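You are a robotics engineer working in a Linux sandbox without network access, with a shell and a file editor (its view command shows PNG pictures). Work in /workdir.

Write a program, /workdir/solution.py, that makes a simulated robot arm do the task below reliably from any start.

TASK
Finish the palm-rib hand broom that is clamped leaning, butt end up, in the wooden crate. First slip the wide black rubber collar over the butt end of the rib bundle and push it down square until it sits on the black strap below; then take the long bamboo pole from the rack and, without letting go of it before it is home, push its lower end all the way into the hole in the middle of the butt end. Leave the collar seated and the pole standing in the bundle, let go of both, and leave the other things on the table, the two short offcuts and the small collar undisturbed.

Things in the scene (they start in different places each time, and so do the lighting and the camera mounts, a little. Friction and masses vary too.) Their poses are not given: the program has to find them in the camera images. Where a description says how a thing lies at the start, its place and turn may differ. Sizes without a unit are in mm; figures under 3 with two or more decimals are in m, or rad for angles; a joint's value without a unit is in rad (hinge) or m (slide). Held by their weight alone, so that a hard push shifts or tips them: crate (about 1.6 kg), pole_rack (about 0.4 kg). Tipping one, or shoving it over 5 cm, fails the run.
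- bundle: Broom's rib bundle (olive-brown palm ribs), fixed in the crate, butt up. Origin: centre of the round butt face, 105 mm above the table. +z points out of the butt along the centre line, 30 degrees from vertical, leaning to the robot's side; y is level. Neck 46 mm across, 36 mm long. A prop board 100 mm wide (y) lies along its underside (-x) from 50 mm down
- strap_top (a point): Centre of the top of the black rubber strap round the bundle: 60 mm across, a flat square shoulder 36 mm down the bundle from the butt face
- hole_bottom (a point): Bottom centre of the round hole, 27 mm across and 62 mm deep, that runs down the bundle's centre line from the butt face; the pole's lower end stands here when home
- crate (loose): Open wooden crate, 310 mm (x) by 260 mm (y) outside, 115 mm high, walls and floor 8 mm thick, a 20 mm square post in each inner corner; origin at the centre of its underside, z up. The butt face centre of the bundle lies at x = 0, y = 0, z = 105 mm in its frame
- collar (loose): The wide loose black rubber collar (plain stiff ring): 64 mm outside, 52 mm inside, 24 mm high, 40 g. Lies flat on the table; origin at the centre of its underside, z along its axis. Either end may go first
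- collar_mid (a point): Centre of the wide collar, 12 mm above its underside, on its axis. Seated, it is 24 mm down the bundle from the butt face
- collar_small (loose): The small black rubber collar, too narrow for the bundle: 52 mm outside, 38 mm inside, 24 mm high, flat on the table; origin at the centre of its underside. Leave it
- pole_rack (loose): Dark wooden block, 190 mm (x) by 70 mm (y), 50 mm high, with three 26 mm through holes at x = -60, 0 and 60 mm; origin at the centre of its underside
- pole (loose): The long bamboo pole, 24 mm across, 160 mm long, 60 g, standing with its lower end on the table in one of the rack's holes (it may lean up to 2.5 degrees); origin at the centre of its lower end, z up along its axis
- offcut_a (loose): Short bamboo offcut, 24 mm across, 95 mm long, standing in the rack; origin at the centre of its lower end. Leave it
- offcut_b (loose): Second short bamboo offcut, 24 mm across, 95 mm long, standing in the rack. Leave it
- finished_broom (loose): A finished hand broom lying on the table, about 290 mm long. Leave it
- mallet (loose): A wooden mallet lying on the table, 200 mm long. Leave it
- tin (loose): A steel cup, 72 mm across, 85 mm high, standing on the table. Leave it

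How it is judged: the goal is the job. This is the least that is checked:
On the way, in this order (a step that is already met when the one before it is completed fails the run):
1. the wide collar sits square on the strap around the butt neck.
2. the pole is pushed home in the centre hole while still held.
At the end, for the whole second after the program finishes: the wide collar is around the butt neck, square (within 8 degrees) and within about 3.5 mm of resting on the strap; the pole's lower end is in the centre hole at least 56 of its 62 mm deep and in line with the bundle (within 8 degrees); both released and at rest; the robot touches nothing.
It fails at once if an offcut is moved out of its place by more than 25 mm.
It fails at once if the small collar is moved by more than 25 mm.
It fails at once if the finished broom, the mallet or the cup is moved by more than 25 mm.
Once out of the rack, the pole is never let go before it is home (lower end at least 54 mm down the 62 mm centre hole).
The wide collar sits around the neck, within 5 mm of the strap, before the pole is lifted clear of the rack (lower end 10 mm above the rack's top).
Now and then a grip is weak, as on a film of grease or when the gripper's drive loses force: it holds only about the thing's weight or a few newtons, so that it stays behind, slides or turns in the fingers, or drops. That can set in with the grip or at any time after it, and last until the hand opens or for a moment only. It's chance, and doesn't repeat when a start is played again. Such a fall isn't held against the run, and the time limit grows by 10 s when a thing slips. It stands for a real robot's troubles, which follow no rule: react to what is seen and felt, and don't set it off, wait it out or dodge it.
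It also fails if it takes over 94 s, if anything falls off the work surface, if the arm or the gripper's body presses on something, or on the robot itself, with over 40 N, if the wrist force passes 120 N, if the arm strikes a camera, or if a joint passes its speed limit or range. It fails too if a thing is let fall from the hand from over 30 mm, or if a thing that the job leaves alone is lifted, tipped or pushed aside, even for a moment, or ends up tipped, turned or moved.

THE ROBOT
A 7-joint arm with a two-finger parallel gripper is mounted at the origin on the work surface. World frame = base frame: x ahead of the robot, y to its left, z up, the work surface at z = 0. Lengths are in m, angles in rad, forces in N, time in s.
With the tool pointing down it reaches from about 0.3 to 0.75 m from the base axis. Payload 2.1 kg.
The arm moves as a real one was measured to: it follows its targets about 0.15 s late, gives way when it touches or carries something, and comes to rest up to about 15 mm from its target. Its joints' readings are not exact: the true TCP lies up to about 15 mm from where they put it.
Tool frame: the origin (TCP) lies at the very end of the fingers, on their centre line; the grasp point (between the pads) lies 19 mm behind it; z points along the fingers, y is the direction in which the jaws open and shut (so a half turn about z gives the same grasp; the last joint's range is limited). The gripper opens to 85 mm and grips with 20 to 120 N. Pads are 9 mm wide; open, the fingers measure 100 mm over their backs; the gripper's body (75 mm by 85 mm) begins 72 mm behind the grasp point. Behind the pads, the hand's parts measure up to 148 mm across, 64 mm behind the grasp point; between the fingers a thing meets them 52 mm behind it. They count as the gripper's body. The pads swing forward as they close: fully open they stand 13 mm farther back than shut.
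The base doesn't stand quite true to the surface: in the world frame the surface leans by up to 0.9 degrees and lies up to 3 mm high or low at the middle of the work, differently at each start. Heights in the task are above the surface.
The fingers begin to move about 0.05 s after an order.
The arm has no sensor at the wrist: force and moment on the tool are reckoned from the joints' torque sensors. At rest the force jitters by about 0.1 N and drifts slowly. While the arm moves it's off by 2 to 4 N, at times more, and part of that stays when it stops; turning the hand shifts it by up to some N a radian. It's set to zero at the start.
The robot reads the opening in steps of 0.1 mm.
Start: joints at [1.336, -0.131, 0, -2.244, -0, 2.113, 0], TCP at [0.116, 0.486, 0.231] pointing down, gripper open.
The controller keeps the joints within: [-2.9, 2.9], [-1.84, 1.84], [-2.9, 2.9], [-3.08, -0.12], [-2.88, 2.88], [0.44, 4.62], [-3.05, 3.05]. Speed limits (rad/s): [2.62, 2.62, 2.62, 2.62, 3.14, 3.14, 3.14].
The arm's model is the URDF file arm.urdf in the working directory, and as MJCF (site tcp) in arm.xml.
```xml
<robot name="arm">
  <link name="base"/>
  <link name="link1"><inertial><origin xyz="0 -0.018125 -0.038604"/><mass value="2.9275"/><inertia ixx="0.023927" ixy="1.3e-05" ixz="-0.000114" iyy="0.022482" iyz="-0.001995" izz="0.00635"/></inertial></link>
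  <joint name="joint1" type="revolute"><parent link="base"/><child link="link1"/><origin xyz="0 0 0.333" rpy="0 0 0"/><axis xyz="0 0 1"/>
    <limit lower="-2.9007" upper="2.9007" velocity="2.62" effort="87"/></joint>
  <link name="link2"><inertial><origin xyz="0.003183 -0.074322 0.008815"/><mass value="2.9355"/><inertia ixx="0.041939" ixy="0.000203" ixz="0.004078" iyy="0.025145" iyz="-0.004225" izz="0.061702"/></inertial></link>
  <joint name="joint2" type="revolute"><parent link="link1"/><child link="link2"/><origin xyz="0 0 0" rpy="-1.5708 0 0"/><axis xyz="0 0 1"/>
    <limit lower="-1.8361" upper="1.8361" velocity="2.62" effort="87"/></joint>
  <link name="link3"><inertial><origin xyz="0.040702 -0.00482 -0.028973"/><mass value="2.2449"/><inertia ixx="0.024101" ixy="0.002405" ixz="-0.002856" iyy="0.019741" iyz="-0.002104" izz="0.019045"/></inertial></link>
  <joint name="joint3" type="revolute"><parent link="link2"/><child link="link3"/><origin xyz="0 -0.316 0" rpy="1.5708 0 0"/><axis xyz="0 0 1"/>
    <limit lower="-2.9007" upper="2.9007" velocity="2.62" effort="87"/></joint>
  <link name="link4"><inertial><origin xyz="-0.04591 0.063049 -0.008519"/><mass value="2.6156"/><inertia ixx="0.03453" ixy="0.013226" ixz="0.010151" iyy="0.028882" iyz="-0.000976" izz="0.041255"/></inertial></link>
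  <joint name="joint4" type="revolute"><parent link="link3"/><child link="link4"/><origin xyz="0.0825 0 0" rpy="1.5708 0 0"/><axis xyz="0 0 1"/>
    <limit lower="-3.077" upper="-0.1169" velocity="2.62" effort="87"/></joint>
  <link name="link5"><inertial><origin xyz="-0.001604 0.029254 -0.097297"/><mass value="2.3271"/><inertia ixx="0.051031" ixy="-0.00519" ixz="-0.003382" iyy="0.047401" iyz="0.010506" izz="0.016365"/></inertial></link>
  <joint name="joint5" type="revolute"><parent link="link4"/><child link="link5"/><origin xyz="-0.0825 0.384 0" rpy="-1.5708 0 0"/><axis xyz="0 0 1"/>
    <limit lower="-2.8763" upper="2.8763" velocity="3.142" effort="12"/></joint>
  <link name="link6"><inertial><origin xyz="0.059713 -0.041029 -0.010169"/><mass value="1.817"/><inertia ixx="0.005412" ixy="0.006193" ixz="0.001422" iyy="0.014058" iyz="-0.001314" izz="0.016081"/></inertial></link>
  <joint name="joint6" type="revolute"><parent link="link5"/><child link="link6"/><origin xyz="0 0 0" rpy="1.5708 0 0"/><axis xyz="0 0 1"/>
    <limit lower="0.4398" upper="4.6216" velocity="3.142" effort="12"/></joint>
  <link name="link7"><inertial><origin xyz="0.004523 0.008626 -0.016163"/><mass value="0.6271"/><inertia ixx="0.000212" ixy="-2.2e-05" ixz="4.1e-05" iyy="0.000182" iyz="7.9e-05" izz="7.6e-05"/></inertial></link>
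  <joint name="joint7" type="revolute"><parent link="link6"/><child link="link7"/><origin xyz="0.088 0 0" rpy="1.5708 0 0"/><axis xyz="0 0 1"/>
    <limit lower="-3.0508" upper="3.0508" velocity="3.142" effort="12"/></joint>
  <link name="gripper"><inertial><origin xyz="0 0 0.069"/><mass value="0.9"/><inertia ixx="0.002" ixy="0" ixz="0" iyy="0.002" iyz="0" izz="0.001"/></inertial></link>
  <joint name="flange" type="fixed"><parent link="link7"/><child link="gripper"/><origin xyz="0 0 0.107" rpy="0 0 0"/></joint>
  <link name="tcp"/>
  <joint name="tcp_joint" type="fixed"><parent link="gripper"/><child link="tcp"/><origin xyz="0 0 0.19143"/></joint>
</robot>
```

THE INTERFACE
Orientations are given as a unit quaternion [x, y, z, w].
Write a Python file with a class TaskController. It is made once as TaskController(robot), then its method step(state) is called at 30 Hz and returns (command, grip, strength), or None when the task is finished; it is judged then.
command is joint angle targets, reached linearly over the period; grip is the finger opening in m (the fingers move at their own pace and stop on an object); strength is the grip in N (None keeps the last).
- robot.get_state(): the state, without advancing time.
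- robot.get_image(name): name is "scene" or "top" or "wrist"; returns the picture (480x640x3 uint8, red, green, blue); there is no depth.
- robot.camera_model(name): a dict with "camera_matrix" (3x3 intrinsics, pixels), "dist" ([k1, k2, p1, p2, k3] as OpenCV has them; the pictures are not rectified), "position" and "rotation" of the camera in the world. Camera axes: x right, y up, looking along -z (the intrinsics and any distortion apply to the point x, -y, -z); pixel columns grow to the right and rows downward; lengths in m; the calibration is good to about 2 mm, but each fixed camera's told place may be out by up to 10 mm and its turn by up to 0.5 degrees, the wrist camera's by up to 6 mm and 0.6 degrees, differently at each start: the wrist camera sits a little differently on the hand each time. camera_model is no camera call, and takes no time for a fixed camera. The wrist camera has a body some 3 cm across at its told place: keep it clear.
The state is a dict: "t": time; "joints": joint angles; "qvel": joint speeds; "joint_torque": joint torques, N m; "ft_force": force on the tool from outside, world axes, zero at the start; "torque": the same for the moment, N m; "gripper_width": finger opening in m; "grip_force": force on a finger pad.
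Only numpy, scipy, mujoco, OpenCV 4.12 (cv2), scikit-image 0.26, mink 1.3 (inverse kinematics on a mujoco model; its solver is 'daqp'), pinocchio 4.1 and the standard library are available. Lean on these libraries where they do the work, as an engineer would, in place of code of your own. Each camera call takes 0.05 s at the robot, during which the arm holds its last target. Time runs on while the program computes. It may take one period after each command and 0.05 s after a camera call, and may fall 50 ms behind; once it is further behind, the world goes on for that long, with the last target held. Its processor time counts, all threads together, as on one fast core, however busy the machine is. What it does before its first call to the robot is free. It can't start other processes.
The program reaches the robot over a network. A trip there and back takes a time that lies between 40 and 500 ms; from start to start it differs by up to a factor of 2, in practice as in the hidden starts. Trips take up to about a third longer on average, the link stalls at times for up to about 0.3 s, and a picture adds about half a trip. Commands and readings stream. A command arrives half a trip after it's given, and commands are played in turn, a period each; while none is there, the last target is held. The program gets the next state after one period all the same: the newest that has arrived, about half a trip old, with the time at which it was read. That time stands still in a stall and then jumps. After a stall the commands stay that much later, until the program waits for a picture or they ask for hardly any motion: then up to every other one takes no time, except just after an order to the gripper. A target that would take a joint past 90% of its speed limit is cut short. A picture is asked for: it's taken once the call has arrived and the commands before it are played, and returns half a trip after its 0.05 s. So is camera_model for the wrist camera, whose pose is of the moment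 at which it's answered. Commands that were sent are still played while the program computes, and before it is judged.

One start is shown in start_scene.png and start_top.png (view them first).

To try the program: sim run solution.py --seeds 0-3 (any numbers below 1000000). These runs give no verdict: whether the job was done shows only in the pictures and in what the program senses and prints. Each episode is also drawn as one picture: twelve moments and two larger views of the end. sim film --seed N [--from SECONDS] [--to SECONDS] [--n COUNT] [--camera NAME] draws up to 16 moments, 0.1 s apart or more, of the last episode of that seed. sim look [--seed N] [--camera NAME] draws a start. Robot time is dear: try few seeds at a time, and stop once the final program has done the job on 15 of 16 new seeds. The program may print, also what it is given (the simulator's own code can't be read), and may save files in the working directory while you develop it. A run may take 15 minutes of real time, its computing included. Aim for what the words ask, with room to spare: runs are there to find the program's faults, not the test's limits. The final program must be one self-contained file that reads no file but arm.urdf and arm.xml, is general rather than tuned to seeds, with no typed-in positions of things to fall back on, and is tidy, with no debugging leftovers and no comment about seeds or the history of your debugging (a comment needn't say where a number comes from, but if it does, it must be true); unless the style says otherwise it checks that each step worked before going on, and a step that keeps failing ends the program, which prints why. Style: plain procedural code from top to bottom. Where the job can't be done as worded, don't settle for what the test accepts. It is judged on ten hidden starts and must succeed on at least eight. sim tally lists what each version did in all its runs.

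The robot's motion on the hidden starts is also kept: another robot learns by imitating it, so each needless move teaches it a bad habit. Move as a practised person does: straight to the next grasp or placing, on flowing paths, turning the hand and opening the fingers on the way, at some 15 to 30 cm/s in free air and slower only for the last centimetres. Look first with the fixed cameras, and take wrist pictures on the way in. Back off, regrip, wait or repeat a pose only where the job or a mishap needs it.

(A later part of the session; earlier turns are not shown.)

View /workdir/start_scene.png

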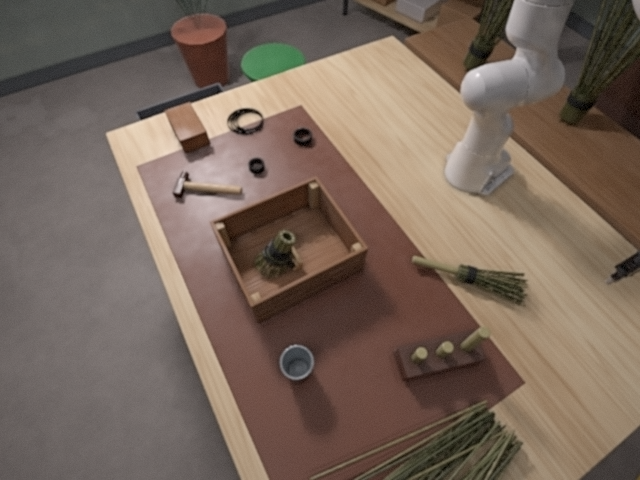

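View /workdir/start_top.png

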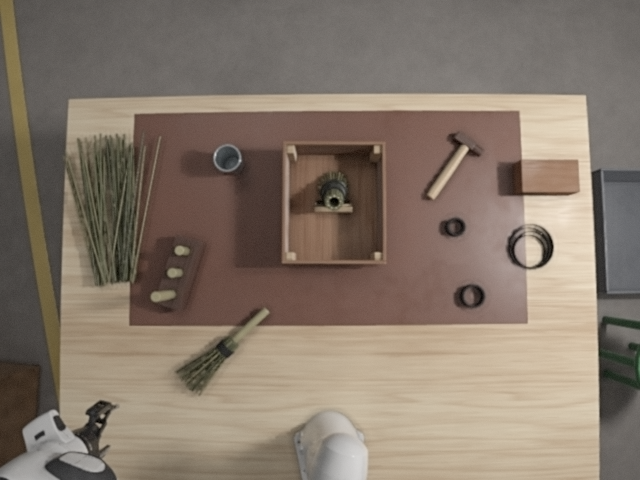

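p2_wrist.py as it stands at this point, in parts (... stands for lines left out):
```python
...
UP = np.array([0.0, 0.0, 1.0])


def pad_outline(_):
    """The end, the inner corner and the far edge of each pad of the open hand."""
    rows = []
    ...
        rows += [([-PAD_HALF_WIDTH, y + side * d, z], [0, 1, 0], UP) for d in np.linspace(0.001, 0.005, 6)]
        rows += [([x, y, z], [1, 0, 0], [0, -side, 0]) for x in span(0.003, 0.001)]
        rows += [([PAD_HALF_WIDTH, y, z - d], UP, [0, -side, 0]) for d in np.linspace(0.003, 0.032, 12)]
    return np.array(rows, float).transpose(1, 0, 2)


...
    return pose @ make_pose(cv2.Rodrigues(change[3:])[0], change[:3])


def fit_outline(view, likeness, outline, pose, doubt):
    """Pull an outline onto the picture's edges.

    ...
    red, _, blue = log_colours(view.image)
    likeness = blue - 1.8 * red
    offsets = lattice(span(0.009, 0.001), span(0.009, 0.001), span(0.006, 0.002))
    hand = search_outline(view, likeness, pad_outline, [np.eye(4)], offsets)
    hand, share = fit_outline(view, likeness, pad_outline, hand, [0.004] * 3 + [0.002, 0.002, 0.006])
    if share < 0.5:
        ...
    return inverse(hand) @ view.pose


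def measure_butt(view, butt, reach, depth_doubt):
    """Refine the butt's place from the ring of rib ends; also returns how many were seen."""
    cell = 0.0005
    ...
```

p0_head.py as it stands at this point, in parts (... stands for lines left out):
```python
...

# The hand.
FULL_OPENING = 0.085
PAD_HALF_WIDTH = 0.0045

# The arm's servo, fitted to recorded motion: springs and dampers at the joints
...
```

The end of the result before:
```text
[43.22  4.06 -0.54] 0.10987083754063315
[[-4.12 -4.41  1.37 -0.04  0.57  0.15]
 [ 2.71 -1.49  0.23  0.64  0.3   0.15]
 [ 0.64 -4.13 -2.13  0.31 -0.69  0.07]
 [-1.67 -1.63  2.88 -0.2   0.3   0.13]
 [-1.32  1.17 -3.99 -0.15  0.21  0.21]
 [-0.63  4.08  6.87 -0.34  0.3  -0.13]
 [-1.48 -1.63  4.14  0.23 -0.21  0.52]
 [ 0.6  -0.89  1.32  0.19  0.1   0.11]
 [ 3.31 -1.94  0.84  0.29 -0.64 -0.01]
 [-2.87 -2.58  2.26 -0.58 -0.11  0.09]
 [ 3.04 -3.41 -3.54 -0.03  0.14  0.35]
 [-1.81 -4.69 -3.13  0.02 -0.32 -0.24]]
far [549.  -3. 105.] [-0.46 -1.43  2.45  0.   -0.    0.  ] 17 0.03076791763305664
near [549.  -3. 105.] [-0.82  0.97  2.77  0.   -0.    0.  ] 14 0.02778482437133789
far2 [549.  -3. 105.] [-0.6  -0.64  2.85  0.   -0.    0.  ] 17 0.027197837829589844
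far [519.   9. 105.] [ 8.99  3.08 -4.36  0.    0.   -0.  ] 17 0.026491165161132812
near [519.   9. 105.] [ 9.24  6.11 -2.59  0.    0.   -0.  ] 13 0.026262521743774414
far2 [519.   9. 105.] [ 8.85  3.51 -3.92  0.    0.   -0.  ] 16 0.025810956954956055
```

```bash
cd /workdir; sed -i 's/^PAD_HALF_WIDTH = 0.0045/PAD_CORNER = (0.0041, 0.0430, -0.013)  # of the open hand, as the wrist camera sees it/' p0_head.py
python3 - <<'E'
s=open('p2_wrist.py').read()
a=s.index('    rows = []\n    for side');b=s.index('    return np.array(rows, float)')
s=s[:a]+'''    x, y, z = PAD_CORNER
    rows = []
    for side in (-1, 1):
        inward = [0, -side, 0]
        rows += [([-x, side * (y + d), z], [0, 1, 0], UP) for d in np.linspace(0.001, 0.005, 6)]
        rows += [([d, side * y, z], [1, 0, 0], inward) for d in span(0.003, 0.001)]
        rows += [([x, side * y, z - d], UP, inward) for d in np.linspace(0.003, 0.032, 12)]
'''+s[b:]
open('p2_wrist.py','w').write(s)
E
cat > p3_arm.py <<'E'
# ----------------------------------------------------------------- the arm

FAST = 0.28
BRISK = 0.15
SLOW = 0.05
ACCELERATION = 0.7
METRES_PER_RADIAN = 0.2  # weighs a joint's turn against the hand's travel


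def make_arm(robot):
    model = mujoco.MjModel.from_xml_path("arm.xml")
    posture = mink.PostureTask(model, np.array([0, 0, 2, 0, 1, 0, 0]) * 1e-3)
    posture.set_target(np.zeros(7))
    return SimpleNamespace(
        robot=robot, model=model, config=mink.Configuration(model),
        tasks=[mink.FrameTask("tcp", "site", 1.0, 0.3, lm_damping=0.5), posture],
        limits=[mink.ConfigurationLimit(model, min_distance_from_limits=0.1)],
        state=None, camera=None, mount=None, opening=FULL_OPENING, strength=40.0,
        plan=deque(maxlen=18),  # the latest planned joint angles
        trim=np.zeros(7),  # added to the plan, to cancel what the servo model misses
        sliding=np.zeros(7))  # the way each joint's friction acts, from -1 to 1


def tool_pose(arm, joints):
    arm.config.update(joints)
    return arm.config.get_transform_frame_to_world("tcp", "site").as_matrix()


def hand_pose(arm):
    return tool_pose(arm, arm.state["joints"])


def solve_joints(arm, pose, guess, rounds=8):
    """Joint angles near the guess that give the tool this pose, or None."""
    arm.config.update(guess)
    arm.tasks[0].set_target(mink.SE3.from_matrix(pose))
    for _ in range(rounds):
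        step = mink.solve_ik(arm.config, arm.tasks, 1.0, "daqp", 3e-6, limits=arm.limits)
        arm.config.integrate_inplace(step, 1.0)
        if np.linalg.norm(arm.tasks[0].compute_error(arm.config)) < 3e-4:
            return arm.config.q
    return None


def tracking_error(arm):
    """How far the joints are off the recent plan; the readings are late by an unknown time."""
    recent = np.array(arm.plan)[:-2]
    legs = np.diff(recent, axis=0)
    along = np.sum((arm.state["joints"] - recent[:-1]) * legs, 1) / (np.sum(legs ** 2, 1) + 1e-12)
    errors = recent[:-1] + np.clip(along, 0, 1)[:, None] * legs - arm.state["joints"]
    return errors[np.linalg.norm(errors, axis=1).argmin()]


def command(arm, joints, touching=False):
    """The order that makes the soft, sticky servo really follow these joint angles."""
    step = joints - arm.plan[-1]
    acceleration = (step - arm.plan[-1] + arm.plan[-2]) / PERIOD ** 2
    trim_step = np.zeros(7) if touching else 2.0 * PERIOD * np.clip(tracking_error(arm), -0.008, 0.008)
    arm.plan.append(joints)
    arm.trim = np.clip(arm.trim + trim_step, -0.02, 0.02)
    arm.sliding = np.clip(arm.sliding + (step + trim_step) / 0.0007, -1, 1)

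    arm.config.update(joints)
    jacobian = arm.config.get_frame_jacobian("gripper", "body")
    spring = JOINT_SPRING + jacobian.T @ FLANGE_SPRING @ jacobian
    damper = JOINT_DAMPER + jacobian.T @ FLANGE_DAMPER @ jacobian
    mujoco.mj_forward(arm.model, arm.config.data)
    torque = np.zeros(7)
    mujoco.mj_mulM(arm.model, arm.config.data, torque, np.clip(acceleration, -4, 4))
    torque += damper @ step / PERIOD + JOINT_FRICTION * arm.sliding + JOINT_LOAD
    return joints + arm.trim + np.linalg.solve(spring, torque), arm.opening, arm.strength


def hold(arm, seconds, touching=False):
    for _ in range(round(seconds / PERIOD)):
        yield command(arm, arm.plan[-1], touching)


def plan_path(arm, legs):
    """Joint angles, one row a period, along legs (end pose, speed) with rounded corners."""
    start = tool_pose(arm, arm.plan[-1])
    corners = np.array([[*pose[:3, 3], *Rotation.from_matrix(pose[:3, :3] @ start[:3, :3].T).as_rotvec()]
                        for pose in [start] + [pose for pose, _ in legs]])
    middles = (corners[:-1] + corners[1:]) / 2
    entries, exits = np.vstack([corners[0], middles]), np.vstack([middles, corners[-1]])
    corners[[0, -1]] = (entries[[0, -1]] + exits[[0, -1]]) / 2
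    speeds = [speed for _, speed in legs]
    joints, caps = [arm.plan[-1]], [0.0]
    for entry, corner, end, before, after in zip(entries, corners, exits, speeds[:1] + speeds, speeds + speeds[-1:]):
        size = np.linalg.norm((end - entry) * np.repeat([1, METRES_PER_RADIAN], 3))
        for u in np.linspace(0, 1, 5 + int(size / 0.025))[1:]:
            point = (1 - u) ** 2 * entry + 2 * u * (1 - u) * corner + u ** 2 * end
            rotation = Rotation.from_rotvec(point[3:]).as_matrix() @ start[:3, :3]
            joints.append(solve_joints(arm, make_pose(rotation, point[:3]), joints[-1]))
            caps.append(before + u * (after - before))
            if joints[-1] is None:
                raise JobFailed(f"the arm cannot reach {np.round(point[:3], 3)}")

    places = np.array([tool_pose(arm, q)[:3, 3] for q in joints])
    lengths = np.maximum(np.linalg.norm(np.diff(places, axis=0), axis=1),
                         METRES_PER_RADIAN * abs(np.diff(joints, axis=0)).max(1))
    marks = np.r_[0, np.cumsum(lengths + 1e-7)]
    fine = np.linspace(0, marks[-1], 200)
    limit = np.interp(fine, marks[1:], caps[1:]) ** 2
    limit[[0, -1]] = 0
    speed = np.sqrt(np.min(limit + 2 * ACCELERATION * abs(fine - fine[:, None]), axis=1))
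    times = np.r_[0, np.cumsum(2 * np.diff(fine) / (speed[1:] + speed[:-1]))]
    progress = np.interp(np.arange(-2 * PERIOD, times[-1] + 3 * PERIOD, PERIOD), times, fine)
    return gaussian_filter1d(CubicSpline(marks, joints)(progress), 1.5, axis=0, mode="nearest")


def move(arm, *legs, stop=None, touching=False):
    """Move through the legs in one flow. Returns False if stop() cut the move short."""
    for joints in plan_path(arm, legs):
        if stop and stop():
            step = arm.plan[-1] - arm.plan[-2]
            for share in np.linspace(1, 0, 2 + int(abs(step).max() / 0.006))[1:]:
                yield command(arm, arm.plan[-1] + share * step, touching)
            return False
        yield command(arm, joints, touching)
    return True


def set_fingers(arm, opening, touching=False):
    """Open or close the fingers, and wait until they have arrived or stopped on something."""
    arm.opening = opening
    first = arm.state
    for _ in range(45):
        before = arm.state
        yield command(arm, arm.plan[-1], touching)
        width = arm.state["gripper_width"]
        stopped = arm.state["t"] > before["t"] and abs(width - before["gripper_width"]) < 0.00015
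        if abs(width - opening) < 0.003 or (stopped and abs(width - first["gripper_width"]) > 0.003):
            return


def fixed_view(arm, name):
    model = arm.robot.camera_model(name)
    return View(arm.robot.get_image(name), model["camera_matrix"], model["dist"], camera_pose(model))


def wrist_view(arm):
    image = arm.robot.get_image("wrist")
    arm.state = arm.robot.get_state()
    return View(image, arm.camera["camera_matrix"], arm.camera["dist"], hand_pose(arm) @ arm.mount)


def wake_up(arm):
    arm.plan.extend([np.array(arm.state["joints"])] * arm.plan.maxlen)
    arm.camera = arm.robot.camera_model("wrist")
    arm.mount = inverse(hand_pose(arm)) @ camera_pose(arm.camera)
    arm.mount = calibrate_mount(wrist_view(arm)._replace(pose=arm.mount))


E
cat > p9_job.py <<'E'
FLIP = turn("x", np.pi)
def do_job(arm):
    wake_up(arm)
    top, scene = fixed_view(arm, "top"), fixed_view(arm, "scene")
    crate = find_crate(top)
    butt = crate @ shift(z=BUTT_HEIGHT) @ turn("y", -BUTT_LEAN)
    collar = shift(*find_flat_collar(top)[1:])
    pole = find_racked_pole(top, scene)
    def at(p, z): p = p.copy(); p[2, 3] = z; return p
    arm.opening = 0.080
    hover = collar @ shift(z=0.11) @ FLIP
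    yield from move(arm, (shift(0.42, 0.15, 0.25) @ turn("z", .6) @ FLIP, FAST), (at(hover, 0.22), FAST), (hover, FAST))
    yield from hold(arm, 0.1)
    v = wrist_view(arm); L = rubber_likeness(v.image)
    collar = search_outline(v, L, collar_outline, [collar], lattice(span(.036,.002),span(.036,.002),[0]))
    collar, s = fit_outline(v, L, collar_outline, collar, [.01]*3+[1e-6]*3)
    yield from move(arm, (collar @ shift(z=0.06) @ FLIP, BRISK), (collar @ FLIP, 0.08))
    yield from set_fingers(arm, 0)
    wrist_view(arm)
    hover = butt @ shift(-0.01, 0, 0.04) @ FLIP
    yield from move(arm, (collar @ shift(z=0.2) @ FLIP, FAST), (hover @ shift(z=-0.07), FAST), (hover, BRISK))
    yield from hold(arm, 0.1)
    v = wrist_view(arm); L = rubber_likeness(v.image)
    butt, n = measure_butt(v, butt, 0.035, 0.012)
    collar, s = fit_outline(v, L, collar_outline, hand_pose(arm) @ FLIP, [.003]*3+[.02,.05,1e-6])
    g = inverse(collar) @ hand_pose(arm)
    f0 = arm.state["ft_force"]
    stop = lambda: np.linalg.norm(arm.state["ft_force"] - f0) > 9
    ok = yield from move(arm, (butt @ shift(z=0.016) @ g, 0.1), (butt @ g, SLOW), (butt @ shift(z=-0.041) @ g, SLOW), stop=stop)
    yield from hold(arm, 0.1, True)
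    wrist_view(arm)
    yield from set_fingers(arm, 0.085, True)
    measure_butt(wrist_view(arm), butt, 0.01, 0.004)
    hover = pole @ shift(z=0.205) @ turn("z", 0.3) @ FLIP
    yield from move(arm, (butt @ shift(z=0.13) @ FLIP, FAST), (at(hover, 0.24), FAST), (hover, FAST))
    yield from hold(arm, 0.1)
    arm.opening = 0.045; arm.strength = 60
    v = wrist_view(arm); L = bamboo_likeness(v.image)
    pole = search_outline(v, L, racked_pole_outline, [pole @ turn("z", .3)], lattice(span(.036,.002),span(.036,.002),[0]))
    pole, s = fit_outline(v, L, racked_pole_outline, pole, [.01]*3+[.04,.04,1e-6])
    g = shift(z=0.12) @ FLIP
    yield from move(arm, (pole @ shift(z=0.065) @ g, BRISK), (pole @ shift(z=0.04) @ g, 0.1), (pole @ g, 0.1))
    yield from set_fingers(arm, 0)
    wrist_view(arm)
    hover = butt @ shift(0.002, 0, 0.016) @ g
    yield from move(arm, (pole @ shift(z=0.17) @ g, BRISK), (hover @ shift(z=-0.07), FAST), (hover, BRISK))
    yield from hold(arm, 0.1)
    for k in range(2):
        v = wrist_view(arm); L = bamboo_likeness(v.image)
        butt, n = measure_butt(v, butt, 0.012, 0.003)
        pole, s = fit_outline(v, L, pole_outline, hand_pose(arm) @ inverse(g), [.004]*3+[.03,.03,1e-6])
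        g = inverse(pole) @ hand_pose(arm)
        if k == 0:
            yield from move(arm, (butt @ shift(z=0.008) @ g, SLOW))
            yield from hold(arm, 0.1)
    f0 = arm.state["ft_force"]
    ok = yield from move(arm, (butt @ shift(z=0.004) @ g, .03), (butt @ shift(z=-0.004) @ g, .03), (butt @ shift(z=-0.067) @ g, SLOW), stop=stop, touching=True)
    yield from hold(arm, 0.1, True)
    wrist_view(arm)
    if not ok: return
    yield from set_fingers(arm, 0.05, True)
    yield from move(arm, (butt @ shift(z=0.01) @ g, BRISK))
    wrist_view(arm)


class TaskController:
    def __init__(self, robot):
        self.arm = make_arm(robot)
        self.job = do_job(self.arm)

    def step(self, state):
        self.arm.state = state
        try:
            return next(self.job, None)
        except JobFailed as reason:
            print(f"Stopped: {reason}.")
            return None
E
cat > dev_tail.py <<'E'


# ---- development logging (not part of the solution)
import pickle as _pk
_L={'steps':[],'ev':[]}
def _wrap(name):
    f=globals()[name]
    def g(*a,**k):
        r=f(*a,**k)
        if name in('wrist_view','fixed_view'): e=(tuple(r),hand_pose(a[0]),a[0].state)
        elif name=='fit_outline': e=(a[2].__name__,a[3],r)
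        else: e=(a[1],r)
        _L['ev'].append((name,len(_L['steps']),e)); return r
    globals()[name]=g
for _n in('wrist_view','fixed_view','fit_outline','measure_butt'): _wrap(_n)
_TC=TaskController
class TaskController(_TC):
    def __init__(s,r):
        _L['steps'].clear();_L['ev'].clear();super().__init__(r);s.key=None
    def step(s,st):
        if s.key is None: s.key=int(s.arm.robot.camera_model('top')['position'][0]*1e7);print('key',s.key)
        r=None
        try: r=super().step(st)
        finally:
            if r is None: _pk.dump(_L,open(f'data/run_{s.key}.pkl','wb'))
        if r is not None:
            r=_fault(s,st,r)
            _L['steps'].append((st,s.arm.plan[-1],r,s.arm.trim))
        return r
def _fault(s,st,r): return r
E
cat > go.sh <<'E'
#!/bin/bash
cat p[0-9]_*.py > solution.py; cat solution.py dev_tail.py $2 > dev.py
sim run dev.py --seeds $1 > last.txt
awk '/^seed [0-9]+:/{s=$2+0} /^ *key/{print "mv data/run_"$2".pkl data/r"s".pkl"}' last.txt | sh
grep -v -E '^ *(key|printed)' last.txt | sed 's/peaks ([^)]*)//'
E
chmod +x go.sh
cat > show.py <<'E'
exec(open('util.py').read())
import sys
O=[]
for s in sys.argv[2:]:
    L=pickle.load(open(f'data/r{s}.pkl','rb'));print('seed',s);P=[]
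    for n,i,e in L['ev']:
        if n=='wrist_view': v=View(*e[0]);H=e[1];P.append([v,[]]);i and print(' pic',i,'t=%.2f'%e[2]['t'],'err',six(inverse(fk(L['steps'][i-1][1]))@H),'F',e[2]['ft_force'],'w %.4f %.0f'%(e[2]['gripper_width'],e[2]['grip_force']))
        elif n=='fit_outline' and e[0]!='pad_outline':
            print('   ',e[0],'moved',six(inverse(e[1])@e[2][0]),'inhand',six(inverse(H)@e[2][0]@FLIP),'%.2f'%e[2][1]);P[-1][1].append(outline_in_view(v,globals()[e[0]],e[2][0])[1])
        elif n=='measure_butt':
            print('    butt',six(inverse(e[0])@e[1][0])[:3],e[1][1]);P[-1][1].append(project(v,transform(e[1][0],RIB_RING_RADIUS*spokes(18))))
    O+=[draw(v,np.vstack(p+[np.zeros((1,2))]),230,480,np.array([343,282])) for v,p in P[1:]]
    k=int(sys.argv[1])
    if k:
        Q=np.array([x[1] for x in L['steps']])
        for i in range(18,len(Q),k):
            st=L['steps'][i][0];e=tracking_error(SimpleNamespace(plan=Q[i-18:i],state=st))
            print(i,'%.2f'%st['t'],six(fk(Q[i]))[:3].round(),six(inverse(fk(st['joints']+e))@fk(st['joints'])).round(1),(L['steps'][i][3]*1e3).round(),st['ft_force'].round(1),'%.4f %.0f'%(st['gripper_width'],st['grip_force']))
sheet(O,5)
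E
./go.sh 3; python3 show.py 5 3
```

View /workdir/m.png

```text
seed 3: ran (26.05 s, 0.3 s of it while the program computed)
  : {'wrist_N': 10.54, 'joint_speed': 0.59}
seed 3 drawn, picture: /workdir/pics/film_15_3.png
1 run
seed 3
 pic 138 t=6.08 err [-1.06 -1.76 -2.32  0.12 -0.13 -0.08] F [ 0.26 -0.49 -1.73] w 0.0800 0
    collar_outline moved [ 1.72 -1.09 -3.38  0.   -0.    0.  ] inhand [  5.07  15.16 115.71  -0.13   0.13   0.08] 0.61
 pic 195 t=8.37 err [ 1.61  1.06 -4.63 -0.08  0.16 -0.  ] F [-1.18 -1.97  1.92] w 0.0605 43
 pic 285 t=11.72 err [ 1.1   1.29  1.16 -0.05 -0.03 -0.05] F [-1.5  -2.06 -2.04] w 0.0605 43
    butt [9.83 7.35 0.49] 14
    collar_outline moved [-0.68 -0.22 -1.97 -0.28 -3.72 -0.  ] inhand [-0.68  0.22  1.97 -0.28  3.72  0.  ] 0.64
 pic 340 t=13.86 err [ 0.47  0.01 -2.68 -0.01  0.16 -0.09] F [-5.39 -1.81  3.93] w 0.0605 44
 pic 352 t=14.55 err [ 1.05 -0.08 -1.15  0.01  0.11 -0.08] F [-0.22 -2.07 -1.52] w 0.0850 0
    butt [-1.29 -0.42  0.49] 8
 pic 418 t=17.21 err [ 0.51 -0.58  1.15  0.11 -0.05  0.  ] F [ 1.4  -0.91 -0.71] w 0.0850 0
    racked_pole_outline moved [ 0.63 -2.01  4.57 -1.19 -1.83  0.  ] inhand [  9.85   5.93 199.31  -1.3    1.87  -0.  ] 0.87
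 pic 464 t=19.04 err [ 0.48 -0.45 -0.78  0.02  0.1   0.02] F [ 0.32 -1.35 -1.14] w 0.0221 59
 pic 550 t=22.23 err [ 1.87 -1.05  2.19  0.02  0.11 -0.06] F [-0.4  -2.   -1.67] w 0.0221 59
    butt [ 2.59 -3.73 -0.7 ] 10
    pole_outline moved [ 0.13  0.91 -0.98  0.39 -0.68 -0.  ] inhand [  0.13  -0.91 120.98   0.39   0.68   0.  ] 0.59
 pic 569 t=23.14 err [-1.07  0.01  1.22  0.01 -0.25 -0.04] F [ 1.   -1.52 -1.22] w 0.0221 59
    butt [-2.85  0.38 10.81] 10
    pole_outline moved [ 0.61 -0.06 -1.98 -0.16  0.33 -0.  ] inhand [  0.77  -0.86 122.96   0.23   0.35  -0.  ] 0.70
 pic 606 t=24.68 err [ 0.92 -0.15 -0.33 -0.02  0.15 -0.04] F [ 0.55 -1.53 -0.88] w 0.0221 59
18 1.80 [179. 417. 235.] [ 0.7  1.8 -0.3 -0.1  0.   0.1] [ 1. -0. -0. -0.  0.  0.  0.] [-1.2 -0.4 -1.9] 0.0800 0
23 1.96 [210. 382. 237.] [ 1.4  2.3 -0.8 -0.1  0.2  0.2] [ 2. -1. -0. -1.  1. -0. -0.] [ 0.2 -1.1 -3. ] 0.0800 0
28 2.14 [242. 348. 239.] [ 1.4  1.6 -1.  -0.   0.3  0.1] [ 3. -1.  1. -2.  1. -1. -0.] [-0.5 -0.9 -1. ] 0.0800 0
33 2.30 [273. 313. 241.] [ 0.9  0.9 -0.5 -0.   0.3  0.1] [ 2. -0.  2. -1.  2. -3. -0.] [-0.8 -0.5 -1.5] 0.0800 0
38 2.48 [302. 277. 242.] [ 0.7 -0.3  0.3 -0.   0.2  0. ] [ 2.  0.  2. -1.  2. -5. -1.] [-0.8 -1.5 -2. ] 0.0800 0
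43 2.63 [330. 240. 243.] [ 0.5  0.2  0.6 -0.1  0.1  0. ] [ 2.  1.  2.  0.  2. -6. -1.] [-0.2 -1.5 -0.8] 0.0800 0
48 2.79 [356. 201. 244.] [ 0.4  0.4  0.6 -0.1  0.1  0. ] [ 3.  0.  1.  1.  2. -8. -1.] [ 0.5 -1.7 -1.2] 0.0800 0
53 2.96 [378. 161. 244.] [ 0.3  0.4  0.5 -0.1 -0.   0. ] [ 4. -0.  1.  1.  3. -8. -2.] [ 1.4 -0.3 -1.9] 0.0800 0
58 3.13 [388. 142. 245.] [-0.   0.1  0.8 -0.1 -0.   0. ] [ 4. -1.  0.  1.  3. -9. -2.] [-0.2 -2.2 -1.6] 0.0800 0
63 3.31 [403. 111. 244.] [-1.1  3.3  0.1  0.1  0.1  0.3] [  5.  -0.   1.   2.   3. -10.  -2.] [-0.1 -2.8 -0.8] 0.0800 0
68 3.46 [422.  69. 243.] [-1.4  2.8 -1.1  0.7  0.3  0.3] [  6.   1.   3.   2.   2. -10.   1.] [-0.7 -0.4 -0.9] 0.0800 0
73 3.63 [438.  25. 241.] [ 0.5 -3.3 -2.  -0.1  0.2 -0. ] [ 6.  3.  2.  3.  0. -9.  1.] [-0.8 -0.3 -2.6] 0.0800 0
78 3.80 [453. -19. 240.] [ 0.4 -1.4  0.3 -0.1  0.  -0.1] [ 7.  4.  0.  3. -0. -9.  0.] [ 0.1 -0.5 -1.9] 0.0800 0
83 3.95 [465. -64. 238.] [ 1.1 -1.2  1.4 -0.1 -0.1 -0.2] [  6.   3.  -1.   3.  -0. -10.  -0.] [-0.1  1.1 -1.5] 0.0800 0
88 4.12 [ 476. -110.  235.] [ 1.5 -1.   1.6 -0.1 -0.2 -0.2] [  6.   1.  -2.   3.   0. -10.  -1.] [-0.1 -1.8 -2.3] 0.0800 0
93 4.29 [ 486. -155.  232.] [ 1.3 -0.6  1.3 -0.  -0.1 -0.1] [  4.  -1.  -2.   2.   1. -11.  -2.] [-0.5 -0.9 -1.4] 0.0800 0
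98 4.46 [ 496. -201.  228.] [ 1.  -0.6  0.6 -0.  -0.1 -0.1] [  3.  -2.  -1.   1.   2. -11.  -2.] [-1.3 -2.4 -1.5] 0.0800 0
103 4.63 [ 506. -246.  223.] [ 0.6 -0.2 -0.1 -0.   0.  -0.1] [  2.  -3.  -1.   1.   2. -11.  -3.] [ 0.  -0.4 -1.3] 0.0800 0
108 4.81 [ 515. -291.  215.] [ 0.6  1.  -0.4 -0.1  0.1  0. ] [  2.  -3.  -1.   0.   2. -11.  -3.] [-0.1 -0.2 -0.4] 0.0800 0
113 4.97 [ 525. -335.  203.] [ 0.6  1.5 -0.5 -0.1  0.2  0.1] [  1.  -3.   0.   0.   2. -12.  -2.] [-1.6 -0.7 -1.2] 0.0800 0
118 5.14 [ 533. -371.  178.] [ 0.6  1.3 -0.4 -0.1  0.2  0.1] [  1.  -3.   1.  -0.   1. -13.  -2.] [-0.1 -1.1 -0.9] 0.0800 0
123 5.29 [ 534. -378.  139.] [ 0.7  0.6 -0.  -0.1  0.1  0.1] [  0.  -3.   2.  -1.   1. -14.  -2.] [ 0.9 -1.6 -0.6] 0.0800 0
128 5.47 [ 534. -378.  116.] [ 0.7 -0.6  0.4  0.1 -0.  -0. ] [ -0.  -4.   2.  -1.   1. -14.  -3.] [ 0.1 -4.2 -0.2] 0.0800 0
133 5.63 [ 534. -378.  110.] [ 0.2 -3.7  2.8  0.3 -0.3 -0.2] [ -1.  -5.   2.  -2.   0. -13.  -3.] [ 0.1 -2.4 -3.1] 0.0800 0
138 5.79 [ 534. -378.  110.] [-0.3 -3.9  2.2  0.3 -0.2 -0.2] [ -2.  -5.   2.  -0.  -0. -13.  -2.] [ 1.3 -2.  -1.9] 0.0800 0
143 6.29 [ 534. -379.  106.] [-1.1 -1.4  0.6  0.1 -0.1 -0.1] [ -2.  -4.   2.   1.  -0. -13.  -2.] [ 0.5 -0.5 -0.9] 0.0800 0
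148 6.46 [ 536. -384.   87.] [-1.  -1.2  0.2  0.1 -0.1 -0.1] [ -2.  -4.   1.   3.  -0. -13.  -2.] [ 0.7 -0.4 -0.1] 0.0800 0
153 6.62 [ 537. -388.   64.] [-0.8 -0.3  0.6  0.  -0.  -0. ] [ -2.  -3.   1.   4.  -0. -12.  -2.] [ 0.7 -1.   1.7] 0.0800 0
158 6.78 [ 537. -390.   46.] [-0.7 -0.1  0.5 -0.  -0.   0. ] [ -1.  -3.   1.   5.   0. -13.  -2.] [-0.6 -2.5 -0.6] 0.0800 0
163 6.96 [ 538. -391.   30.] [-0.1  0.1 -0.  -0.   0.   0. ] [ -1.  -2.   1.   6.   0. -14.  -2.] [-0.8 -1.9 -2.1] 0.0800 0
168 7.10 [ 538. -391.   17.] [ 0.3 -0.  -0.3 -0.1  0.   0. ] [ -2.  -2.   1.   6.   0. -14.  -2.] [-0.5 -3.2 -1.6] 0.0800 0
173 7.28 [ 538. -391.    3.] [ 0.3 -0.3 -0.1 -0.   0.   0. ] [ -2.  -2.   1.   6.   1. -14.  -3.] [-0.5 -2.7 -1.1] 0.0800 0
178 7.44 [ 538. -391.   -3.] [ 0.3 -0.4 -0.  -0.   0.   0. ] [ -2.  -2.   1.   6.   1. -14.  -3.] [-1.7 -2.1 -1.9] 0.0800 0
183 7.62 [ 538. -391.   -3.] [ 0.5 -0.  -0.2  0.   0.   0. ] [ -2.  -2.   1.   5.   1. -14.  -4.] [ 0.  -1.7 -1.4] 0.0800 0
188 7.78 [ 538. -391.   -3.] [ 0.6  0.2 -0.3  0.   0.   0. ] [ -3.  -2.   1.   5.   0. -13.  -4.] [-0.3 -1.5 -1.7] 0.0800 0
193 7.95 [ 538. -391.   -3.] [ 1.1  0.3 -1.3 -0.   0.1  0. ] [ -3.  -2.   1.   4.   0. -13.  -4.] [ 0.7 -1.4 -0.8] 0.0641 0
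198 8.46 [ 538. -391.   -2.] [ 1.6  1.1 -4.6 -0.1  0.2 -0. ] [ -2.  -1.   1.   3.   0. -11.  -4.] [-1.2 -1.9  2. ] 0.0605 43
203 8.63 [ 538. -391.   12.] [ 1.6  1.1 -1.6 -0.1  0.2 -0. ] [ -2.  -0.   1.   1.  -0. -10.  -4.] [-1.1 -1.6  1.6] 0.0605 43
208 8.80 [ 538. -391.   44.] [ 1.2  0.8 -1.1 -0.   0.1 -0. ] [-2. -0.  1. -0. -0. -9. -4.] [-0.5 -2.  -2.6] 0.0605 43
213 8.96 [ 538. -391.   90.] [ 0.4  0.2  0.4  0.1 -0.1 -0. ] [-2. -1.  1. -2. -0. -9. -3.] [-0.2 -2.3 -4.2] 0.0605 43
218 9.11 [ 536. -381.  135.] [ 0.5  0.2  0.6  0.1 -0.1 -0. ] [-2. -2.  1. -3. -0. -7. -3.] [ 0.6 -1.9 -3.6] 0.0605 43
223 9.30 [ 529. -349.  167.] [-0.6  0.3  0.7  0.1 -0.1 -0.1] [-2. -3.  0. -4. -0. -7. -3.] [ 0.1 -1.8 -1.5] 0.0605 43
228 9.47 [ 521. -307.  184.] [-0.1 -0.8 -3.5  0.1 -0.1 -0.1] [-1. -2.  0. -5. -0. -5. -2.] [ 0.6 -4.5 -0.7] 0.0605 43
233 9.63 [ 511. -262.  192.] [ 0.5 -3.8 -2.5  0.3 -0.1 -0.1] [-1. -1. -1. -6. -1. -2. -2.] [ 0.8 -1.9 -1.9] 0.0605 43
238 9.80 [ 502. -216.  196.] [ 0.2 -4.2 -0.4  0.3 -0.2 -0.2] [-2.  1. -2. -6. -1.  1. -2.] [ 0.3 -2.5 -0.6] 0.0605 43
243 9.96 [ 493. -171.  196.] [-0.9 -3.2  1.7  0.3 -0.3 -0.1] [-3.  1. -3. -6. -2.  2. -3.] [-1.2 -2.3 -1.9] 0.0605 43
248 10.12 [ 484. -127.  195.] [-1.6 -1.8  2.6  0.2 -0.3 -0.1] [-3.  0. -4. -5. -2.  3. -3.] [ 0.7 -2.2 -0.9] 0.0605 43
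253 10.30 [477. -87. 192.] [-1.8 -0.6  2.4  0.  -0.2 -0.1] [-2. -1. -5. -4. -2.  3. -3.] [-1.4 -2.  -1.7] 0.0605 43
258 10.44 [471. -49. 189.] [-1.7  0.2  1.7 -0.1 -0.2 -0.1] [-1. -2. -6. -3. -2.  2. -3.] [-1.5 -2.2 -0.7] 0.0605 43
263 10.62 [468. -16. 182.] [-1.3  0.2  1.  -0.1 -0.  -0. ] [ 0. -3. -8. -2. -2.  0. -2.] [ 0.4 -3.5 -1.7] 0.0605 43
268 10.80 [472.   6. 166.] [-1.1  0.8  0.5 -0.2 -0.  -0.1] [ 2. -3. -9. -1. -2. -1. -2.] [-0.4 -2.4 -0.9] 0.0605 43
273 10.96 [484.   8. 146.] [-1.   1.2 -0.2 -0.1  0.  -0. ] [  4.  -3. -11.  -0.  -2.  -2.  -2.] [-1.  -1.3 -1.5] 0.0605 43
278 11.08 [490.   8. 136.] [-1.   1.  -0.7 -0.1  0.1  0.1] [  5.  -1. -10.   1.  -0.  -2.  -3.] [-0.3  0.2 -0.7] 0.0605 43
283 11.28 [490.   8. 135.] [-0.3  3.9  0.4 -0.2 -0.1  0.2] [  6.  -1. -10.   2.   1.  -2.  -3.] [ 0.1 -3.1 -3. ] 0.0605 43
288 11.82 [491.   8. 134.] [ 1.1  1.1  1.1 -0.  -0.  -0.1] [ 6. -3. -8.  0.  1. -2. -2.] [-1.3 -2.3 -2.3] 0.0605 43
293 11.97 [502.  12. 131.] [ 0.7  1.2  0.7 -0.   0.  -0.1] [ 5. -4. -6. -1.  2. -3. -2.] [-1.1 -2.1 -2.3] 0.0605 43
298 12.13 [515.  15. 126.] [ 0.3  1.1  0.6 -0.  -0.   0. ] [ 4. -5. -4. -1.  2. -3. -1.] [-1.9 -1.7 -2.7] 0.0605 43
303 12.32 [523.  17. 119.] [ 0.9 -0.2 -0.5  0.1 -0.   0. ] [ 2. -5. -2. -2.  1. -2.  0.] [ 0.6 -2.6 -1.5] 0.0605 43
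308 12.49 [527.  17. 112.] [ 0.8 -0.3 -0.6  0.1 -0.   0. ] [-0. -5. -0. -3.  1. -1.  0.] [-0.5 -0.6 -1.8] 0.0605 43
313 12.64 [531.  17. 104.] [-0.6  0.3  0.2  0.  -0.1  0.1] [-1. -5.  1. -3.  0.  0.  0.] [ 0.2 -3.  -1.9] 0.0605 43
318 12.78 [536.  17.  97.] [-1.   0.5  0.  -0.  -0.   0.2] [-2. -4.  2. -2. -0.  0.  0.] [-1.9 -1.3 -0.2] 0.0605 43
323 12.99 [540.  17.  90.] [-0.8 -0.2 -0.5  0.   0.   0.1] [-2. -4.  2. -1. -1. -0.  0.] [-1.  -1.3 -1.9] 0.0605 43
328 13.16 [544.  17.  83.] [-0.5 -0.1 -0.6  0.   0.   0.1] [-2. -3.  2. -0. -2. -0.  0.] [-0.6 -1.8 -1.3] 0.0605 43
333 13.32 [547.  18.  77.] [-0.2 -0.1 -0.4  0.   0.   0. ] [-2. -2.  1.  0. -3. -1.  0.] [-0.7 -0.8 -1.7] 0.0605 43
338 13.47 [547.  18.  77.] [ 0.1 -0.1 -0.3  0.   0.   0. ] [-2. -2.  1.  0. -2. -1.  0.] [-0.3 -1.8 -0.7] 0.0605 43
343 13.97 [547.  18.  77.] [ 0.6  0.  -1.  -0.   0.2 -0.1] [-2. -2.  1.  0. -2. -1.  0.] [-5.4 -1.7  3.9] 0.0605 44
348 14.11 [547.  18.  77.] [ 0.7  0.  -1.  -0.   0.2 -0.1] [-2. -2.  1.  0. -2. -1.  0.] [ 0.2 -1.4 -1.4] 0.0640 0
353 14.59 [547.  18.  77.] [ 1.1 -0.1 -1.1  0.   0.1 -0.1] [-1. -1.  1.  0. -2. -1.  0.] [-0.3 -1.8 -1.4] 0.0850 0
358 14.74 [544.  17.  83.] [ 1.1 -0.1 -0.7  0.   0.1 -0.1] [-1. -1.  1.  0. -2. -1.  1.] [-0.5 -1.9 -1.6] 0.0850 0
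363 14.92 [531.  17. 105.] [ 1.2 -0.2 -0.5  0.   0.1 -0.1] [-1. -0.  0.  0. -2. -0.  1.] [-0.2 -2.1 -1.9] 0.0850 0
368 14.93 [510.  16. 142.] [ 1.3 -0.3 -0.5  0.   0.1 -0.1] [-1.  0.  0. -0. -2. -0.  1.] [-0.1 -1.9 -2. ] 0.0850 0
373 15.25 [489.  25. 181.] [ 1.5 -0.6 -3.4  0.1  0.1 -0.1] [ 0.  2. -2. -0. -3.  1.  3.] [ 0.3 -1.3 -0.1] 0.0850 0
378 15.43 [482.  58. 211.] [-2.9 -1.3 -2.   0.1 -0.2 -0.1] [ 2.  4. -4.  2. -6.  3.  5.] [ 1.  -2.5 -2.8] 0.0850 0
383 15.58 [486. 102. 225.] [-0.7 -0.7  0.5  0.  -0.1 -0. ] [ 1.  5. -4.  3. -6.  4.  6.] [-1.2  0.4 -2.2] 0.0850 0
388 15.76 [496. 147. 231.] [ 1.3  0.9 -0.6 -0.   0.1 -0. ] [ 1.  4. -3.  2. -5.  4.  5.] [ 0.3 -3.9 -2.1] 0.0850 0
393 15.93 [507. 192. 234.] [ 1.  -0.3 -5.1 -0.2  0.6 -0. ] [ 1.  7. -3.  3. -4.  4.  5.] [-0.1 -2.4  2.2] 0.0850 0
398 16.09 [519. 237. 234.] [ 1.4  0.1 -0.8 -0.2  0.3  0.1] [ 0.  9. -3.  4. -1.  4.  2.] [-1.  -2.6 -0.3] 0.0850 0
403 16.24 [528. 276. 229.] [ 3.   1.8  2.6 -0.2  0.3  0.2] [ 0.  7. -3.  4.  1.  2. -0.] [-0.4 -2.1 -1. ] 0.0850 0
408 16.40 [531. 286. 211.] [ 3.8  0.7  2.4 -0.1  0.4  0.3] [ 1.  4. -3.  2.  3. -1. -2.] [-0.  -2.5 -0.8] 0.0850 0
413 16.57 [531. 286. 205.] [4.2 0.6 1.8 0.  0.4 0.4] [ 2.  2. -3.  1.  4. -4. -4.] [ 0.6 -2.3 -0.9] 0.0850 0
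418 16.74 [531. 286. 205.] [ 4.2  2.  -1.4  0.1  0.6  0.4] [ 4. -1. -4.  0.  4. -6. -5.] [ 0.3 -0.1 -2.3] 0.0850 0
423 17.38 [532. 286. 201.] [ 0.5 -0.8  0.6  0.1 -0.  -0. ] [ 4. -2. -4. -0.  3. -6. -5.] [ 0.9 -0.7 -0.4] 0.0850 0
428 17.56 [535. 286. 184.] [ 0.4 -0.4  0.9  0.1 -0.  -0. ] [ 4. -2. -5. -1.  3. -7. -4.] [ 0.8 -0.7 -0.8] 0.0653 0
433 17.70 [536. 286. 166.] [-0.3  0.1  0.6  0.  -0.  -0.1] [ 4. -3. -4. -1.  2. -7. -3.] [ 0.3 -0.7 -0.2] 0.0455 0
438 17.88 [536. 286. 150.] [-0.9  0.4 -0.1  0.  -0.  -0.1] [ 4. -2. -4.  0.  2. -7. -3.] [ 0.6 -0.7 -1.3] 0.0450 0
443 18.05 [537. 286. 133.] [-0.7  0.7  0.1  0.  -0.1 -0.1] [ 4. -1. -4.  1.  2. -7. -2.] [-0.4 -3.4 -1.8] 0.0450 0
448 18.22 [537. 286. 125.] [-0.7  0.5  0.1  0.  -0.  -0. ] [ 5. -1. -4.  2.  1. -7. -1.] [ 0.8 -2.4 -0. ] 0.0450 0
453 18.38 [537. 286. 125.] [-0.4  0.2  0.1  0.  -0.  -0. ] [ 5. -1. -4.  3.  1. -7. -0.] [ 0.4 -2.1 -1.1] 0.0450 0
458 18.55 [537. 286. 125.] [-0.1  0.1 -0.   0.  -0.   0. ] [ 5. -0. -4.  3.  1. -7. -0.] [ 0.7 -2.2 -1.1] 0.0450 0
463 18.72 [537. 286. 125.] [ 0.2  0.  -0.5  0.   0.1  0. ] [ 5. -0. -4.  3.  1. -7. -0.] [-1.5  0.7  3.4] 0.0222 56
468 19.18 [537. 286. 127.] [ 0.5 -0.5 -0.7  0.   0.1  0. ] [ 4.  0. -4.  3.  1. -8. -0.] [ 0.2 -1.4 -1.2] 0.0221 59
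473 19.34 [537. 286. 144.] [ 0.5 -0.4 -0.7  0.   0.1  0. ] [ 4.  0. -4.  3.  1. -8. -1.] [ 0.3 -1.4 -1. ] 0.0221 59
478 19.50 [536. 286. 168.] [ 0.5 -0.3  0.  -0.   0.   0. ] [ 4.  0. -4.  2.  1. -8. -1.] [ 0.6 -2.3 -4.7] 0.0221 59
483 19.69 [535. 287. 193.] [ 0.9  0.5  0.2 -0.1  0.   0.1] [ 4. -1. -3.  1.  1. -8. -1.] [ 1.2 -0.5 -1.8] 0.0221 59
488 19.84 [534. 286. 219.] [ 0.1  0.2  0.2 -0.1 -0.   0.1] [ 3. -1. -3.  1.  1. -7. -2.] [ 0.4 -2.2 -1.4] 0.0221 59
493 20.02 [530. 278. 245.] [-0.3  0.1  0.3 -0.  -0.   0.1] [ 3. -1. -2.  1.  2. -7. -3.] [-1.2 -1.6 -1.9] 0.0221 59
498 20.16 [521. 258. 269.] [-0.2 -0.2  0.7 -0.  -0.1  0.1] [ 2. -2. -1.  1.  2. -7. -3.] [ 1.6 -1.4 -2.2] 0.0221 59
503 20.35 [508. 227. 284.] [-0.  -0.3 -2.2  0.  -0.  -0.1] [ 1. -2. -1. -0.  1. -6. -3.] [ 0.6  1.  -2.9] 0.0221 59
508 20.52 [494. 189. 291.] [-0.5  2.9 -3.5 -0.1 -0.1  0.1] [ 2. -0. -1. -1.  2. -3. -3.] [ 0.1 -0.2 -1.8] 0.0221 59
513 20.68 [478. 147. 292.] [-0.8  4.  -2.6 -0.1 -0.1  0.1] [ 3.  2. -1. -2.  2. -1. -1.] [ 0.9 -1.5 -1.2] 0.0221 59
518 20.86 [462. 105. 290.] [-1.2  3.6 -0.7 -0.1 -0.2  0.1] [ 5.  3.  0. -2.  2.  2.  0.] [ 0.9 -1.  -1.3] 0.0221 59
523 21.02 [449.  67. 286.] [-1.7  2.5  0.6 -0.1 -0.3  0.1] [ 5.  4.  1. -2.  2.  4.  1.] [-0.3 -0.3 -1.3] 0.0221 59
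528 21.19 [441.  34. 278.] [-2.1  0.8  1.2  0.  -0.3  0.1] [ 5.  4.  2. -1.  2.  5.  1.] [ 0.  -0.8 -1.4] 0.0221 59
533 21.35 [443.  15. 260.] [-2.2 -0.7  1.5  0.1 -0.2  0. ] [ 4.  4.  3. -0.  3.  6.  1.] [ 0.7 -2.6 -1.5] 0.0221 59
538 21.52 [455.  14. 239.] [-2.  -2.1  1.1  0.1 -0.2 -0.1] [3. 4. 3. 1. 2. 6. 1.] [ 0.2 -2.3 -0.6] 0.0221 59
543 21.68 [460.  14. 230.] [-1.6 -2.1  0.1  0.1  0.1 -0.1] [2. 5. 3. 3. 1. 5. 1.] [-1.5 -2.2 -1.3] 0.0221 59
548 21.85 [461.  14. 229.] [-2.  -3.9  0.6  0.2 -0.  -0.2] [ 1.  6.  2.  5.  1.  4. -0.] [ 1.2 -0.9 -2.6] 0.0221 59
553 22.31 [461.  14. 229.] [ 1.9 -0.8  2.2  0.   0.1 -0. ] [ 0.  4.  1.  4.  1.  2. -1.] [ 0.1 -1.3 -1.5] 0.0221 59
558 22.48 [463.  13. 227.] [ 1.8 -0.8  2.   0.   0.1 -0. ] [-0.  1.  1.  2.  1. -1. -2.] [-0.2 -1.3 -1.6] 0.0221 59
563 22.63 [466.  11. 224.] [ 0.7 -0.7  1.8  0.  -0.  -0. ] [-1. -1.  1.  1.  2. -3. -2.] [-0.2 -1.8 -1.4] 0.0221 59
568 22.82 [466.  11. 223.] [-1.  -0.5  0.7  0.1 -0.1  0. ] [-2. -3.  1.  1.  2. -4. -3.] [-0.6 -0.7 -1.3] 0.0221 59
573 23.27 [465.  11. 224.] [-1.   0.1  1.2  0.  -0.2 -0. ] [-2. -3.  1.  1.  2. -4. -3.] [ 1.3 -1.3 -1.4] 0.0221 59
578 23.43 [461.  11. 227.] [-1.   0.1  1.2 -0.  -0.2 -0. ] [-2. -3.  1.  1.  2. -4. -3.] [ 1.4 -1.6 -1.5] 0.0221 59
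583 23.61 [461.  11. 224.] [-0.4  0.1  0.4 -0.  -0.2 -0. ] [-2. -3.  1.  1.  2. -4. -3.] [ 1.6 -2.2 -2.6] 0.0221 59
588 23.77 [464.  11. 219.] [-1.3  0.  -0.4 -0.  -0.2 -0. ] [-2. -3.  1.  1.  2. -4. -3.] [-1.4 -1.5 -0.6] 0.0221 59
593 23.94 [467.  11. 213.] [-1.8  0.1  1.  -0.  -0.2 -0. ] [-2. -3.  1.  1.  2. -4. -3.] [-0.1 -0.4 -0.8] 0.0221 59
598 24.10 [471.  11. 207.] [-1.9  0.2  1.  -0.  -0.2 -0. ] [-2. -3.  1.  1.  2. -4. -3.] [ 0.2 -1.5 -1.8] 0.0221 59
603 24.26 [473.  11. 203.] [ 1.   0.2 -0.3 -0.   0.  -0. ] [-2. -3.  1.  1.  2. -4. -3.] [-0.8 -1.1 -0.1] 0.0221 59
```

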